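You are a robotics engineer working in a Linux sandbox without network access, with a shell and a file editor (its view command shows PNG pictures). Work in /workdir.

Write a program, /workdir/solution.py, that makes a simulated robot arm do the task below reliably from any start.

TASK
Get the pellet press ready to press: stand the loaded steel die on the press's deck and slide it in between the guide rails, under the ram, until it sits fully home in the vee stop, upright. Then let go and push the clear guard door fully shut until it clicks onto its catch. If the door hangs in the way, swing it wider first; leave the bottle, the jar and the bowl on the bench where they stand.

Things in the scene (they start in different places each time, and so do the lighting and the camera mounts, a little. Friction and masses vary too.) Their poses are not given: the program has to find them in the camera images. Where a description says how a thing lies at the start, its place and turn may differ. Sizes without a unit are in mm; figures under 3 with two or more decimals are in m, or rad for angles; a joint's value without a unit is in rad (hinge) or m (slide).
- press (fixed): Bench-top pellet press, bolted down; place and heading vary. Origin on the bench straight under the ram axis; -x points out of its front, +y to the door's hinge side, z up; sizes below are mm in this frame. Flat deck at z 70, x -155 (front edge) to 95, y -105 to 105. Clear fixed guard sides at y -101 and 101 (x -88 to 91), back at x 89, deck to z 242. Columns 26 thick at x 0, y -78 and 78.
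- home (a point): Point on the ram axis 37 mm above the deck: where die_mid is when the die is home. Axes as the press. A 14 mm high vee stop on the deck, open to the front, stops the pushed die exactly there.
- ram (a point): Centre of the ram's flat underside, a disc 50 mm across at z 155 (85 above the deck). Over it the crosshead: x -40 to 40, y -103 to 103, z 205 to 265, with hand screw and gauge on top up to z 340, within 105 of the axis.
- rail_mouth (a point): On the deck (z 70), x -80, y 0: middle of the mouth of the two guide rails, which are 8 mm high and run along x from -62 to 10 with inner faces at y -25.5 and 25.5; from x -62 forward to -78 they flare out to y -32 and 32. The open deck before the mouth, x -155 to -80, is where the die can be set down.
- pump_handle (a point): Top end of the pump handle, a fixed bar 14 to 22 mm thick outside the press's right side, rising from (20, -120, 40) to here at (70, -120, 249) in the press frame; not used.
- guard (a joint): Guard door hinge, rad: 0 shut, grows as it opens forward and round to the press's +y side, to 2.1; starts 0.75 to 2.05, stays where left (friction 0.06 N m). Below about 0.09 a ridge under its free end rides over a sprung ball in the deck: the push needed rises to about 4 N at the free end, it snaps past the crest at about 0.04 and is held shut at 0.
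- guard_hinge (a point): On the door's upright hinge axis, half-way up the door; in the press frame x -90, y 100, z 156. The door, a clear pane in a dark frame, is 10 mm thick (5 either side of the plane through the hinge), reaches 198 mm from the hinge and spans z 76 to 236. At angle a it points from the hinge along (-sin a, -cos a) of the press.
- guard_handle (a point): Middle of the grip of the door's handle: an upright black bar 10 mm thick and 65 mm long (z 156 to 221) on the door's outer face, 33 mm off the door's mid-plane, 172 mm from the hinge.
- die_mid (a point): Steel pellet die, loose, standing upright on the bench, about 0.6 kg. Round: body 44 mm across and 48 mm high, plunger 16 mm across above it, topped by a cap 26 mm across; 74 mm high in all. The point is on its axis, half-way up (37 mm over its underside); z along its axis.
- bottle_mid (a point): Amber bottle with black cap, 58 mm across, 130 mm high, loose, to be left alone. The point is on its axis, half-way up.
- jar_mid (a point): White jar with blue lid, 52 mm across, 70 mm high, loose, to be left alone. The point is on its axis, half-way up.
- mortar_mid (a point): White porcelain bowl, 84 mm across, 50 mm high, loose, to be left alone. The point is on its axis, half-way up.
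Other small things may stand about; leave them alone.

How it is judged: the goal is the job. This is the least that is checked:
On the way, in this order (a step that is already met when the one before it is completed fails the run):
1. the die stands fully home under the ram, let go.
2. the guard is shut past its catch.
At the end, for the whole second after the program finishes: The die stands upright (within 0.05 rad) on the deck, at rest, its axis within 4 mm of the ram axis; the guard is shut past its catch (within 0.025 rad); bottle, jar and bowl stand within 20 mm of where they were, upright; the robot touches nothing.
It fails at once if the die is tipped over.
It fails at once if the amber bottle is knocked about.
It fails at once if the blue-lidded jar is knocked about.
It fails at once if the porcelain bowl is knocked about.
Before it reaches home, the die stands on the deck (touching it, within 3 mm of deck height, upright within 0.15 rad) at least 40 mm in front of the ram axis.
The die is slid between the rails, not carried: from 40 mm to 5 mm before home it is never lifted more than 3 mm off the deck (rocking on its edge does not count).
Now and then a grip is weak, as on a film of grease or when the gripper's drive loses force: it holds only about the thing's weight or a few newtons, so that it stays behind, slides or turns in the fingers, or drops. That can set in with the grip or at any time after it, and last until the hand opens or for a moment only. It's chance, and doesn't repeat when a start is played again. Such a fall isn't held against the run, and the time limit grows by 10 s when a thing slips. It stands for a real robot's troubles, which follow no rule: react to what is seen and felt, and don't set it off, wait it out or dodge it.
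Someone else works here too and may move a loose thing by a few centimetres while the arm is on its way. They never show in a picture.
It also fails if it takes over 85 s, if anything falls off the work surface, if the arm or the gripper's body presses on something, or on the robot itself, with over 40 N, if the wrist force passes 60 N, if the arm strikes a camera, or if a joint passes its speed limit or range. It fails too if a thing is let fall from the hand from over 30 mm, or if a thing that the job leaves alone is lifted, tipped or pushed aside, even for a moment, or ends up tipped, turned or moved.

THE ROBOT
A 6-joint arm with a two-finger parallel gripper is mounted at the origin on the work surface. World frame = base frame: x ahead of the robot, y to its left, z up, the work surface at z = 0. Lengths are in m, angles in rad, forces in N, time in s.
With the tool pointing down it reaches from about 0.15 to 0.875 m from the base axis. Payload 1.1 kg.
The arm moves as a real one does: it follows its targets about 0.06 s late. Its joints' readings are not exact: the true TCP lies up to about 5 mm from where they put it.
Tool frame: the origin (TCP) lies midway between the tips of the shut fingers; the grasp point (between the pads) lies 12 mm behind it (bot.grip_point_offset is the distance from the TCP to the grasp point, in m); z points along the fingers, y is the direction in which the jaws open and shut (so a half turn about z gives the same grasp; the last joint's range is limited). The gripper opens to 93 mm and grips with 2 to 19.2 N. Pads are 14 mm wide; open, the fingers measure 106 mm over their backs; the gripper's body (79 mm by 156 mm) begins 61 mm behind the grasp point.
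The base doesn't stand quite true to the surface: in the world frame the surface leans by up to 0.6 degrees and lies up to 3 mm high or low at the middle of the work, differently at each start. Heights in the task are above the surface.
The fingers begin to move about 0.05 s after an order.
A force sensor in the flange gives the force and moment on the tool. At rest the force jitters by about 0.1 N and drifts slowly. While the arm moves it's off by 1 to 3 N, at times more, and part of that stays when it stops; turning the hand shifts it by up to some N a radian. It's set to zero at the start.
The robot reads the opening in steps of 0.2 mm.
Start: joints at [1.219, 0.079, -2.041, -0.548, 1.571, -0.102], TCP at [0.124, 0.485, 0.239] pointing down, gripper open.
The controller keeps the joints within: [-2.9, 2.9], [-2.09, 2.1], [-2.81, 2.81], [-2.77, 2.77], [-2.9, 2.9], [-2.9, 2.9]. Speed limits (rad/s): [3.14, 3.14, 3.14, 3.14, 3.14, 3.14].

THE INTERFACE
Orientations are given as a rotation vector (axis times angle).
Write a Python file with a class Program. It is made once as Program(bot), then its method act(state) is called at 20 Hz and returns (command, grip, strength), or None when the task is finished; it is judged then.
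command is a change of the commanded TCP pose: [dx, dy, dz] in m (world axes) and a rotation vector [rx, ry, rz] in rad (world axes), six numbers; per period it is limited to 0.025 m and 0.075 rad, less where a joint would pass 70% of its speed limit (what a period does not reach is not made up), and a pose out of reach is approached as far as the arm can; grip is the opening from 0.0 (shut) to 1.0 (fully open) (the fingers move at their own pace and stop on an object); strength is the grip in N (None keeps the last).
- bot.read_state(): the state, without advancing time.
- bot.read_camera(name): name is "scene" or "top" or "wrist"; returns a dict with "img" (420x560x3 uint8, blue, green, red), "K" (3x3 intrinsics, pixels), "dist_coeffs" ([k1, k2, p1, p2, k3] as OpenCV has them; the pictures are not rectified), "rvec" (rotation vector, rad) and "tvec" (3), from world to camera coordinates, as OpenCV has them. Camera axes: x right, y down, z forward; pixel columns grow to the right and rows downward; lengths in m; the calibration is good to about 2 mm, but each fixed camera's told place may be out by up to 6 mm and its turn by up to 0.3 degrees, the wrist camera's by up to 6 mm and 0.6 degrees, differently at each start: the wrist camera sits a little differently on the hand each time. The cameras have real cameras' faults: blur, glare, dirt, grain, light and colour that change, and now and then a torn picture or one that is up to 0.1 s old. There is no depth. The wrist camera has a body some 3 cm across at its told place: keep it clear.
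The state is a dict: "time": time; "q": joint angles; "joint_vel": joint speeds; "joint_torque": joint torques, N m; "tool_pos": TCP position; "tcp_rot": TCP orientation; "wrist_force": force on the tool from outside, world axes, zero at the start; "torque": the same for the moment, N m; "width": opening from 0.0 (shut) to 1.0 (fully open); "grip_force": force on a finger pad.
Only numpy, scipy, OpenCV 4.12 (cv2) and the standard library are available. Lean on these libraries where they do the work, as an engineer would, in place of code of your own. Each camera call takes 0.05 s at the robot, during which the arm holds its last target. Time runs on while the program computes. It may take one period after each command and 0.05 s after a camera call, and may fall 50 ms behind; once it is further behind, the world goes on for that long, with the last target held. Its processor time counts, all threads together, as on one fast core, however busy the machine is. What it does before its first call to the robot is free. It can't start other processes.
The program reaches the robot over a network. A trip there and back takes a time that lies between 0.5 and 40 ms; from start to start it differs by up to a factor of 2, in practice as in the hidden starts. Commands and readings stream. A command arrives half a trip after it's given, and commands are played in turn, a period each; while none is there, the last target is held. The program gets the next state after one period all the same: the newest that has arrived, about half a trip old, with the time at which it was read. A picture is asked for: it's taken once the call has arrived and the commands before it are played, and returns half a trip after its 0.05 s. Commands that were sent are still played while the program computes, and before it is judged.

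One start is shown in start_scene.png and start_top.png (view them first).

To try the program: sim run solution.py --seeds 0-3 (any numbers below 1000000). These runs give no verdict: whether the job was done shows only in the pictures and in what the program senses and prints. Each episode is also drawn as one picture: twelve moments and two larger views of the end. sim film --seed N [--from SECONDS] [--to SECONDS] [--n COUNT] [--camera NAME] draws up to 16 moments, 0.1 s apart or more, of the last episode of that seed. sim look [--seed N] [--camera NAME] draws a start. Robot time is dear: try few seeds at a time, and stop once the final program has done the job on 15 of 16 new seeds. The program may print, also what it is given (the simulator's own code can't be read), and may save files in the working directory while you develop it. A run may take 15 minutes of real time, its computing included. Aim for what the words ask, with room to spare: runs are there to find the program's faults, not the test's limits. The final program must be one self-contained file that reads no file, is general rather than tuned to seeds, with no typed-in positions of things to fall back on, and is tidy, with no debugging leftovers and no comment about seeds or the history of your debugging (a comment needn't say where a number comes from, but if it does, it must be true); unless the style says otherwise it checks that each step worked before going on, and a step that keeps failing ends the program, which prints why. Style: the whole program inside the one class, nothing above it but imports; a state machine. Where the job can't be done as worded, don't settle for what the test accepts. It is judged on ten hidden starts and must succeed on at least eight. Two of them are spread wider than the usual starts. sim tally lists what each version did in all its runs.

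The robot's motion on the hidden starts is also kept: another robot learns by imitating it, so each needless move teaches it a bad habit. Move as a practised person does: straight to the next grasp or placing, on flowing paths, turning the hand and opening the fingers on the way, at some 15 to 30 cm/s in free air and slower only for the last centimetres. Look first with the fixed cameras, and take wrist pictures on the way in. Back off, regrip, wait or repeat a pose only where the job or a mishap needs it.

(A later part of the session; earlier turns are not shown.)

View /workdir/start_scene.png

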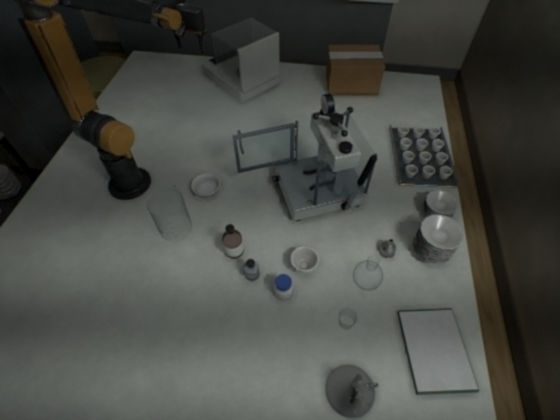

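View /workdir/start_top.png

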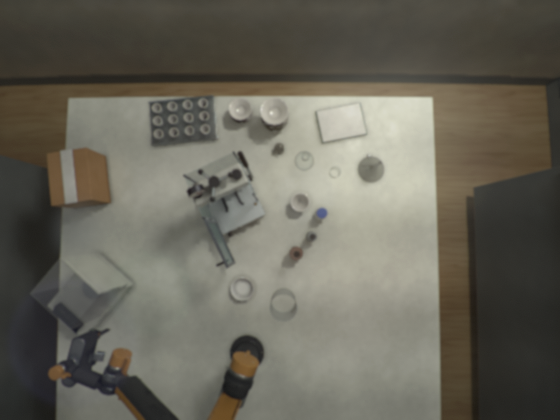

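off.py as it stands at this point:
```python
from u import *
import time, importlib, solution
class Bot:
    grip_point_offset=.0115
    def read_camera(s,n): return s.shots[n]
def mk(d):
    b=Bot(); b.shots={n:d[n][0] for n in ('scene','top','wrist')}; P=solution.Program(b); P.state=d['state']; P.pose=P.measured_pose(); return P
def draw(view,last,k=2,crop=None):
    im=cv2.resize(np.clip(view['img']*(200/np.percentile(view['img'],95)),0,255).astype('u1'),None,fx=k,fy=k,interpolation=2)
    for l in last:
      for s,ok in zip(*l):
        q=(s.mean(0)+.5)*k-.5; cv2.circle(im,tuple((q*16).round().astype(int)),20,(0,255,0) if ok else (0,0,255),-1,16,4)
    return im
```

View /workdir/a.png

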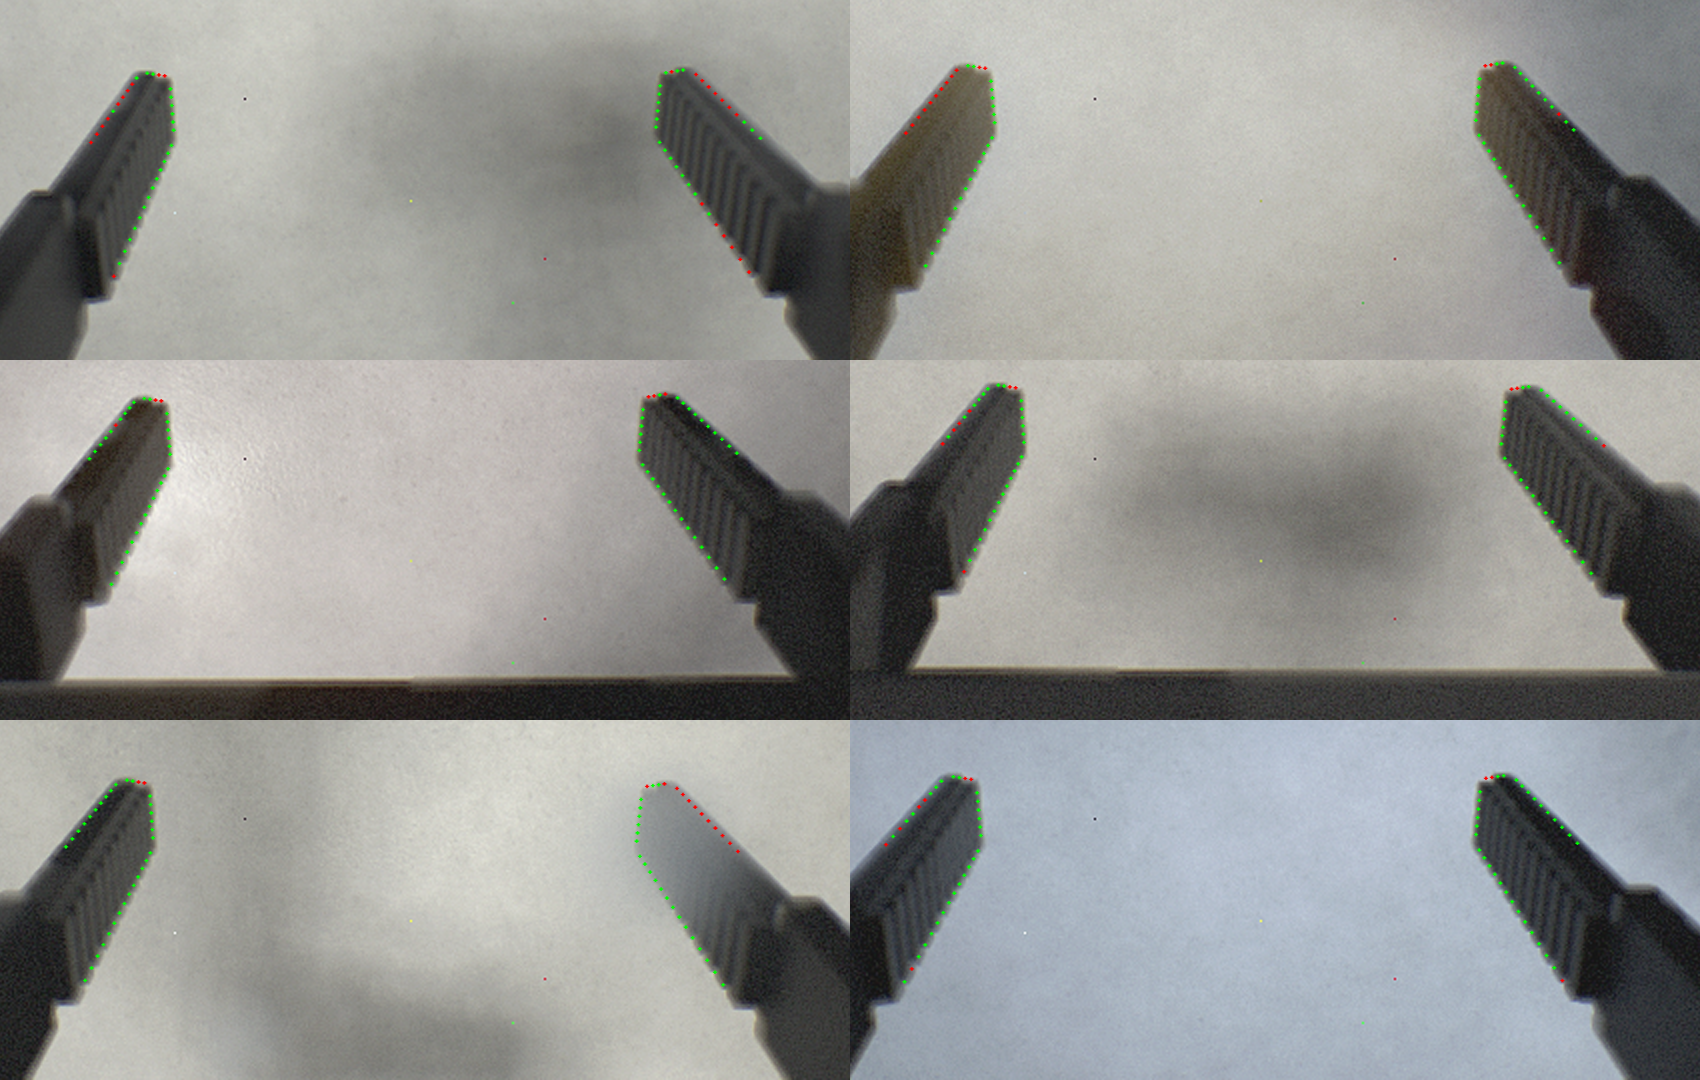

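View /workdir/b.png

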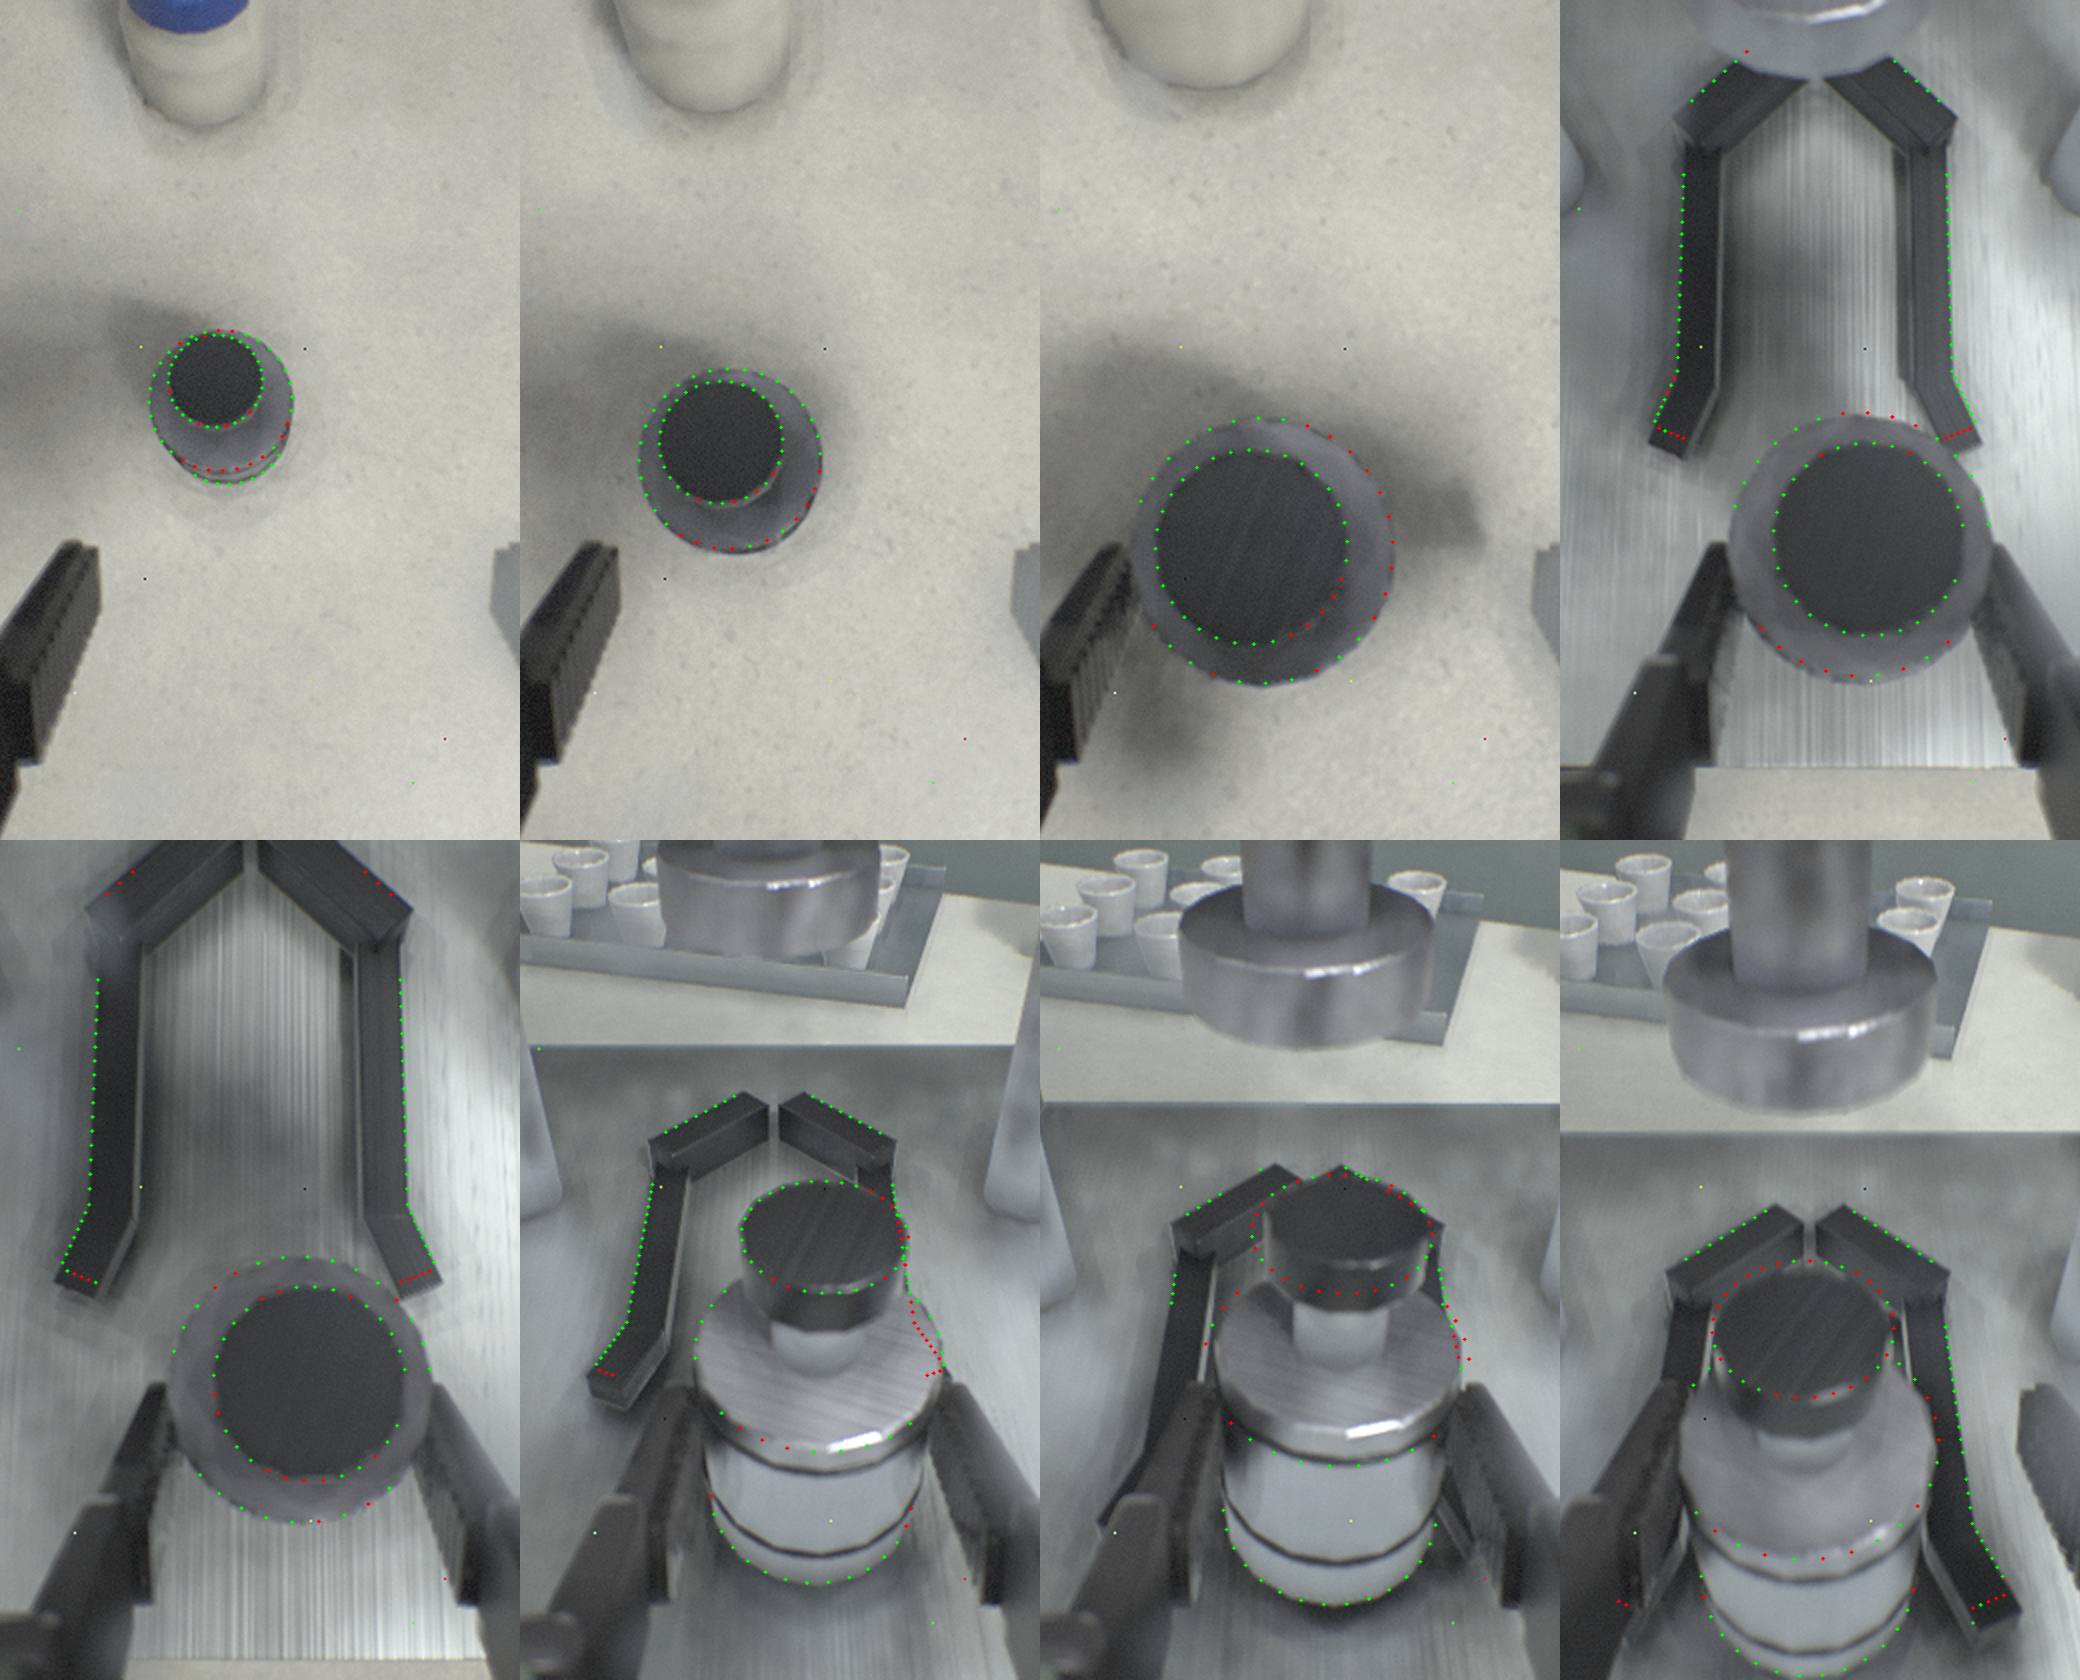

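```bash
cd /workdir; cat > t2.py <<'E'
from off import *
d=load(8,'r'); P=mk(load(8)); P.calibrate_wrist(P.look('wrist'))
p=d['pics'][9]; P.bot.shots['wrist']=p['shot']; P.state=p['state']; P.press=p['press'].copy(); v=P.look('wrist')
die,m=P.fit_die(v,P.die_in_hand(),.06);P.sight_rails(v,die); press=P.press.copy()
e=P.eye(v)-die; a=np.arctan2(e[1],e[0])+np.linspace(-.6,.6,15)
for z in np.arange(-2,50,1): print(z,round(P.sample(v['grey'],P.project(v,die+np.c_[.0217*np.cos(a),.0217*np.sin(a),0*a+z/1000])).mean(),2),end=' | ')
import cProfile
cProfile.run('for _ in range(10): P.fit_die(v,P.die_in_hand(),.06)',sort='tottime',filename='prof')
import pstats; pstats.Stats('prof').sort_stats('tottime').print_stats(8)
p=d['pics'][14]; P.bot.shots['wrist']=p['shot']; P.state=p['state'];v=P.look('wrist')
im=cv2.resize(v['img'],None,fx=3,fy=3,interpolation=2)
for g,z,c in [(.005,.236,(0,0,255)),(-.005,.236,(0,255,0)),(.005,.226,(255,0,0)),(.005,.076,(0,255,255)),(.005,.086,(255,255,0))]:
    x,y=P.door_point(0,np.linspace(.02,.19,12),g)
    for q in P.project(v,P.placed(np.c_[x,y,0*x+z],press)): cv2.circle(im,tuple(((q+.5)*3).astype(int)),3,c,-1)
cv2.imwrite('a.png',im)
E
python3 t2.py
cat > t3.py <<'E'
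from off import *
for s in range(24):
    P=mk(load(s)); V=[P.look('scene'),P.look('top')]; t=time.time(); P.find_press(V); t1=time.time(); P.find_loose_things(V); t2=time.time()
    need=P.least_door_angle()
    poses=np.array([P.slide_pose(x,.102) for x in np.linspace(-.121,0,8)]); sp=P.arm_spheres(poses,.074)
    print('==',s,P.press.round(3),'door %.2f need %.2f'%(P.door,need),'die',P.die.round(3),'q %.2f/%.2f'%(P.dbg[0],P.dbg[4][2]),'jar %.2f bot %.2f'%(P.dbg[1][2],P.dbg[2][2]),np.round(P.dbg[3],2).tolist(),'slide room %.3f'%P.cylinder_clearance(*sp,P.obstacles).min(),'t %.2f %.2f'%(t1-t,t2-t1))
    if P.door<need: P.door=need+.15; P.pose=P.on_press(*P.door_point(need+.13,.165,-.012),.222,.25,.25)
    t=time.time();g=P.plan_grasp(); t1=time.time();P.plan_travel(g+[0,0,.078,0,0]); P.pose=g;t2=time.time()
    P.plan_carry(P.on_press(-.133,-.004,.134,0,.15)); print('%.3f %.3f %.3f'%(t1-t,t2-t1,time.time()-t2))
    if s<6:
        G=P.grid((.22,-.17),(.3,.3),.003); print([(z,round(max(sum(P.ring_score(v,G,z,r) for v in V).max() for r in (.04,.045,.05,.055)),2)) for z in (.1,.11,.12,.13,.14,.15,.16,.17,.18)])
E
python3 t3.py | awk '/^==/{printf "\n"} {printf "%s ; ",$0}' | sed 's/np.float32//g'
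```

View /workdir/a.png

```text
mount [-0.0015  0.0011 -0.0007  0.008 ] 0.7941176470588235
rails [-0.0062  0.0081  0.0001  0.005 ] 0.7285714285714285
-2 4.38 | -1 4.37 | 0 4.41 | 1 4.52 | 2 4.63 | 3 4.71 | 4 4.75 | 5 4.79 | 6 4.83 | 7 4.86 | 8 4.88 | 9 4.89 | 10 4.86 | 11 4.73 | 12 4.51 | 13 4.4 | 14 4.55 | 15 4.78 | 16 4.91 | 17 4.95 | 18 4.96 | 19 4.98 | 20 4.99 | 21 4.99 | 22 5.0 | 23 5.0 | 24 5.01 | 25 5.01 | 26 5.01 | 27 5.01 | 28 5.01 | 29 5.01 | 30 5.01 | 31 5.01 | 32 5.02 | 33 5.02 | 34 5.02 | 35 5.02 | 36 5.03 | 37 5.02 | 38 5.01 | 39 4.95 | 40 4.76 | 41 4.54 | 42 4.58 | 43 4.78 | 44 4.88 | 45 4.89 | 46 4.88 | 47 4.92 | 48 5.06 | 49 5.13 | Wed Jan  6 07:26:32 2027    prof

         62283 function calls in 1.008 seconds

   Ordered by: internal time
   List reduced from 250 to 8 due to restriction <8>

   ncalls  tottime  percall  cumtime  percall filename:lineno(function)
       60    0.578    0.010    0.578    0.010 {filter2D}
      350    0.050    0.000    0.061    0.000 /workdir/solution.py:490(project)
       30    0.022    0.001    0.658    0.022 /workdir/solution.py:518(ring_score)
     1940    0.019    0.000    0.019    0.000 {method 'reduce' of 'numpy.ufunc' objects}
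       30    0.017    0.001    0.017    0.001 {remap}
       10    0.013    0.001    0.280    0.028 /workdir/solution.py:670(fit_outline)



== 0 [ 0.685  0.066  0.003 -0.003] door 1.81 need 1.54 die [ 0.598 -0.239  0.003] q 2.76/1.78 jar 1.13 bot 0.69 [[0.29, 0.01, 1.23], [0.45, -0.18, 1.1], [0.47, -0.24, 0.71]] slide room 0.055 t 0.81 1.71 ; grasp room 0.02 yaw 0.7 ; route 0 room 0.041 ; route 7 room 0.004 ; 0.014 0.035 0.034 ; [(0.1, (0.57)), (0.11, (0.6)), (0.12, (0.61)), (0.13, (0.64)), (0.14, (0.74)), (0.15, (0.76)), (0.16, (0.75)), (0.17, (0.77)), (0.18, (0.69))] ; 
== 1 [ 0.676  0.12  -0.004  0.432] door 1.17 need 1.60 die [ 0.621 -0.292 -0.004] q 2.95/1.63 jar 1.18 bot 1.02 [[0.28, 0.0, 1.09], [0.47, -0.4, 0.96], [0.51, -0.45, 0.62]] slide room 0.061 t 0.33 2.15 ; grasp room 0.021 yaw 0.8 ; route 4 room -0.009 ; route 7 room 0.004 ; 0.013 0.041 0.047 ; [(0.1, (0.72)), (0.11, (0.7)), (0.12, (0.72)), (0.13, (0.79)), (0.14, (0.76)), (0.15, (0.74)), (0.16, (0.69)), (0.17, (0.71)), (0.18, (0.77))] ; 
== 2 [0.665 0.065 0.002 0.033] door 1.55 need 1.54 die [ 0.466 -0.173  0.002] q 3.22/1.46 jar 1.35 bot 1.12 [[0.29, 0.0, 1.06], [0.61, -0.23, 0.87], [0.23, -0.15, 0.67]] slide room 0.035 t 0.29 1.83 ; grasp room 0.074 yaw 0.0 ; route 0 room 0.049 ; route 3 room 0.004 ; 0.017 0.062 0.045 ; [(0.1, (0.71)), (0.11, (0.73)), (0.12, (0.75)), (0.13, (0.75)), (0.14, (0.83)), (0.15, (0.81)), (0.16, (0.72)), (0.17, (0.67)), (0.18, (0.64))] ; 
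== 3 [ 0.651  0.052 -0.002  0.257] door 0.85 need 1.54 die [ 0.594 -0.158 -0.002] q 3.54/1.71 jar 1.39 bot 1.00 [[0.28, -0.01, 0.99], [0.45, -0.34, 0.95], [0.65, -0.13, 0.58]] slide room 0.029 t 0.35 1.89 ; grasp room 0.024 yaw 0.4 ; route 2 room -0.006 ; route 3 room 0.004 ; 0.011 0.024 0.032 ; [(0.1, (0.74)), (0.11, (0.62)), (0.12, (0.67)), (0.13, (0.71)), (0.14, (0.64)), (0.15, (0.65)), (0.16, (0.58)), (0.17, (0.54)), (0.18, (0.56))] ; 
== 4 [0.696 0.081 0.003 0.035] door 1.57 need 1.54 die [ 0.46  -0.239  0.003] q 3.30/1.73 jar 1.12 bot 0.97 [[0.51, -0.15, 1.1], [0.29, 0.01, 0.94], [0.72, 0.24, 0.71]] slide room 0.063 t 0.27 1.41 ; grasp room 0.021 yaw 0.1 ; route 0 room 0.056 ; route 3 room 0.004 ; 0.008 0.024 0.024 ; [(0.1, (0.79)), (0.11, (0.84)), (0.12, (0.85)), (0.13, (0.83)), (0.14, (0.79)), (0.15, (0.91)), (0.16, (0.91)), (0.17, (0.79)), (0.18, (0.71))] ; 
== 5 [ 0.69   0.103 -0.001  0.132] door 0.82 need 1.54 die [ 0.528 -0.416 -0.001] q 2.70/1.97 jar 1.03 bot 0.77 [[0.29, -0.0, 1.25], [0.45, -0.22, 0.98], [0.22, -0.15, 0.62]] slide room 0.059 t 0.20 1.94 ; grasp room 0.02 yaw -0.3 ; route 6 room -0.008 ; route 3 room 0.004 ; 0.012 0.034 0.048 ; [(0.1, (0.78)), (0.11, (0.8)), (0.12, (0.8)), (0.13, (0.83)), (0.14, (0.84)), (0.15, (0.83)), (0.16, (0.74)), (0.17, (0.7)), (0.18, (0.67))] ; 
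== 6 [0.679 0.065 0.001 0.17 ] door 2.05 need 1.54 die [ 0.558 -0.29   0.001] q 3.25/2.04 jar 1.28 bot 1.24 [[0.65, -0.22, 1.07], [0.29, -0.0, 0.94], [0.23, -0.16, 0.82]] slide room 0.045 t 0.35 1.84 ; grasp room 0.033 yaw 0.0 ; route 0 room 0.051 ; route 3 room 0.004 ; 0.016 0.048 0.040 ; 
== 7 [0.681 0.11  0.    0.094] door 1.13 need 1.54 die [ 0.466 -0.13   0.   ] q 3.22/1.69 jar 1.43 bot 0.87 [[0.44, -0.39, 1.08], [0.28, -0.0, 0.87], [0.23, -0.16, 0.68]] slide room 0.062 t 0.31 1.79 ; grasp room 0.058 yaw 0.0 ; route 6 room -0.006 ; route 3 room 0.004 ; 0.012 0.027 0.033 ; 
== 8 [ 0.671  0.111 -0.004  0.355] door 1.89 need 1.54 die [ 0.438 -0.413 -0.004] q 3.13/1.42 jar 1.26 bot 1.11 [[0.56, -0.24, 1.0], [0.3, -0.0, 0.82], [0.69, 0.3, 0.71]] slide room 0.039 t 0.70 1.87 ; grasp room 0.099 yaw 0.0 ; route 0 room 0.075 ; route 7 room 0.004 ; 0.012 0.056 0.050 ; 
== 9 [0.698 0.069 0.001 0.339] door 1.68 need 1.58 die [ 0.472 -0.262  0.001] q 2.52/1.97 jar 1.07 bot 0.94 [[0.29, 0.01, 1.1], [0.64, -0.23, 0.9], [0.66, -0.29, 0.63]] slide room 0.031 t 0.36 1.42 ; grasp room 0.024 yaw 0.7 ; route 0 room 0.03 ; route 7 room 0.004 ; 0.013 0.049 0.043 ; 
== 10 [0.705 0.055 0.    0.065] door 1.44 need 1.54 die [ 0.564 -0.19   0.   ] q 3.08/1.92 jar 1.14 bot 1.08 [[0.29, 0.01, 1.09], [0.47, -0.23, 1.08], [0.5, -0.28, 0.7]] slide room 0.068 t 0.20 1.80 ; grasp room 0.025 yaw 0.0 ; route 2 room -0.006 ; route 3 room 0.004 ; 0.007 0.016 0.025 ; 
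== 11 [ 0.649  0.077 -0.004  0.017] door 0.95 need 1.54 die [ 0.394 -0.304 -0.004] q 2.86/1.91 jar 1.11 bot 0.72 [[0.56, -0.35, 0.89], [0.66, 0.22, 0.88], [0.28, 0.0, 0.79]] slide room 0.026 t 0.31 1.90 ; grasp room 0.031 yaw 0.0 ; route 4 room -0.009 ; route 3 room 0.004 ; 0.013 0.036 0.046 ; 
== 12 [ 0.662  0.115 -0.004  0.076] door 1.21 need 1.54 die [ 0.534 -0.473 -0.004] q 3.02/1.52 jar 1.38 bot 1.11 [[0.6, -0.24, 1.05], [0.66, 0.28, 0.75], [0.28, 0.03, 0.62]] slide room 0.044 t 0.31 1.36 ; grasp room 0.04 yaw 0.0 ; route 0 room -0.01 ; route 7 room 0.004 ; 0.011 0.037 0.060 ; 
== 13 [ 0.694  0.111 -0.     0.117] door 0.85 need 1.54 die [ 0.501 -0.092 -0.   ] q 2.44/1.77 jar 1.04 bot 0.97 [[0.29, 0.0, 1.19], [0.57, -0.21, 0.99], [0.58, -0.27, 0.7]] slide room 0.063 t 0.38 1.32 ; grasp room 0.051 yaw 0.0 ; route 2 room -0.006 ; route 3 room 0.004 ; 0.007 0.016 0.025 ; 
== 14 [ 0.687  0.074 -0.002  0.378] door 1.59 need 1.60 die [ 0.654 -0.248 -0.002] q 3.21/1.38 jar 1.48 bot 0.76 [[0.48, -0.22, 1.0], [0.28, 0.0, 0.76], [0.74, 0.25, 0.66]] slide room 0.070 t 0.36 1.26 ; grasp room 0.007 yaw -0.9 ; route 0 room -0.008 ; route 6 room 0.004 ; 0.007 0.019 0.035 ; 
== 15 [ 0.684  0.103 -0.002  0.008] door 1.49 need 1.54 die [ 0.52  -0.334 -0.002] q 3.32/1.80 jar 1.35 bot 0.71 [[0.6, -0.25, 1.08], [0.23, -0.16, 0.66], [0.28, 0.0, 0.62]] slide room 0.065 t 0.51 1.39 ; grasp room 0.02 yaw 0.4 ; route 6 room -0.008 ; route 2 room 0.004 ; 0.008 0.021 0.030 ; 
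== 16 [ 0.681  0.069 -0.001  0.137] door 1.54 need 1.54 die [ 0.676 -0.236 -0.001] q 3.55/1.62 jar 1.01 bot 1.00 [[0.6, -0.36, 0.98], [0.3, -0.0, 0.76], [0.71, 0.22, 0.59]] slide room 0.038 t 0.49 1.54 ; grasp room 0.03 yaw 0.0 ; route 2 room 0.022 ; route 3 room 0.004 ; 0.007 0.027 0.021 ; 
== 17 [ 0.691  0.054 -0.003  0.169] door 1.03 need 1.54 die [ 0.43  -0.284 -0.003] q 3.30/1.71 jar 0.98 bot 0.85 [[0.29, -0.0, 1.26], [0.65, -0.23, 0.94], [0.66, -0.29, 0.65]] slide room 0.056 t 0.18 1.73 ; grasp room 0.023 yaw -0.3 ; route 4 room -0.008 ; route 3 room 0.004 ; 0.010 0.029 0.040 ; 
== 18 [ 0.674  0.096 -0.003  0.037] door 2.02 need 1.54 die [ 0.57  -0.358 -0.003] q 3.08/1.79 jar 1.49 bot 0.82 [[0.62, -0.22, 0.96], [0.3, -0.0, 0.76], [0.69, 0.27, 0.72]] slide room 0.032 t 0.65 1.78 ; grasp room 0.028 yaw 0.0 ; route 0 room 0.06 ; route 3 room 0.004 ; 0.007 0.031 0.027 ; 
== 19 [0.667 0.121 0.001 0.018] door 1.14 need 1.54 die [ 0.586 -0.38   0.001] q 2.99/1.73 jar 1.23 bot 0.73 [[0.69, -0.33, 0.96], [0.68, 0.3, 0.69], [0.28, 0.03, 0.62]] slide room 0.053 t 0.20 1.19 ; grasp room 0.046 yaw 0.0 ; route 0 room -0.007 ; route 7 room 0.004 ; 0.007 0.020 0.026 ; 
== 20 [ 0.666  0.072 -0.003  0.235] door 1.29 need 1.54 die [ 0.564 -0.436 -0.003] q 3.22/1.83 jar 1.35 bot 0.90 [[0.6, -0.23, 1.1], [0.29, -0.01, 0.8], [0.22, -0.17, 0.56]] slide room 0.033 t 0.18 1.64 ; grasp room 0.047 yaw 0.0 ; route 6 room -0.008 ; route 3 room 0.004 ; 0.013 0.033 0.048 ; 
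== 21 [0.691 0.093 0.001 0.027] door 1.59 need 1.54 die [ 0.616 -0.226  0.001] q 3.26/1.66 jar 1.16 bot 0.95 [[0.46, -0.24, 1.04], [0.29, 0.01, 1.01], [0.23, -0.15, 0.64]] slide room 0.059 t 0.36 1.85 ; grasp room 0.019 yaw -0.2 ; route 0 room 0.045 ; route 3 room 0.004 ; 0.009 0.036 0.025 ; 
== 22 [ 0.667  0.056 -0.002  0.283] door 1.34 need 1.54 die [ 0.66  -0.226 -0.002] q 3.22/1.58 jar 1.34 bot 0.72 [[0.43, -0.39, 0.99], [0.28, 0.0, 0.82], [0.68, 0.2, 0.76]] slide room 0.048 t 0.23 1.54 ; grasp room 0.037 yaw 0.0 ; route 2 room -0.008 ; route 7 room 0.004 ; 0.013 0.031 0.033 ; 
== 23 [0.685 0.089 0.001 0.04 ] door 1.60 need 1.54 die [ 0.628 -0.28   0.001] q 3.18/1.68 jar 1.63 bot 1.18 [[0.47, -0.25, 1.09], [0.28, -0.0, 0.77], [0.71, 0.26, 0.69]] slide room 0.061 t 0.82 1.88 ; grasp room 0.018 yaw -0.9 ; route 0 room 0.033 ; route 7 room 0.004 ; 0.014 0.048 0.039 ;
```

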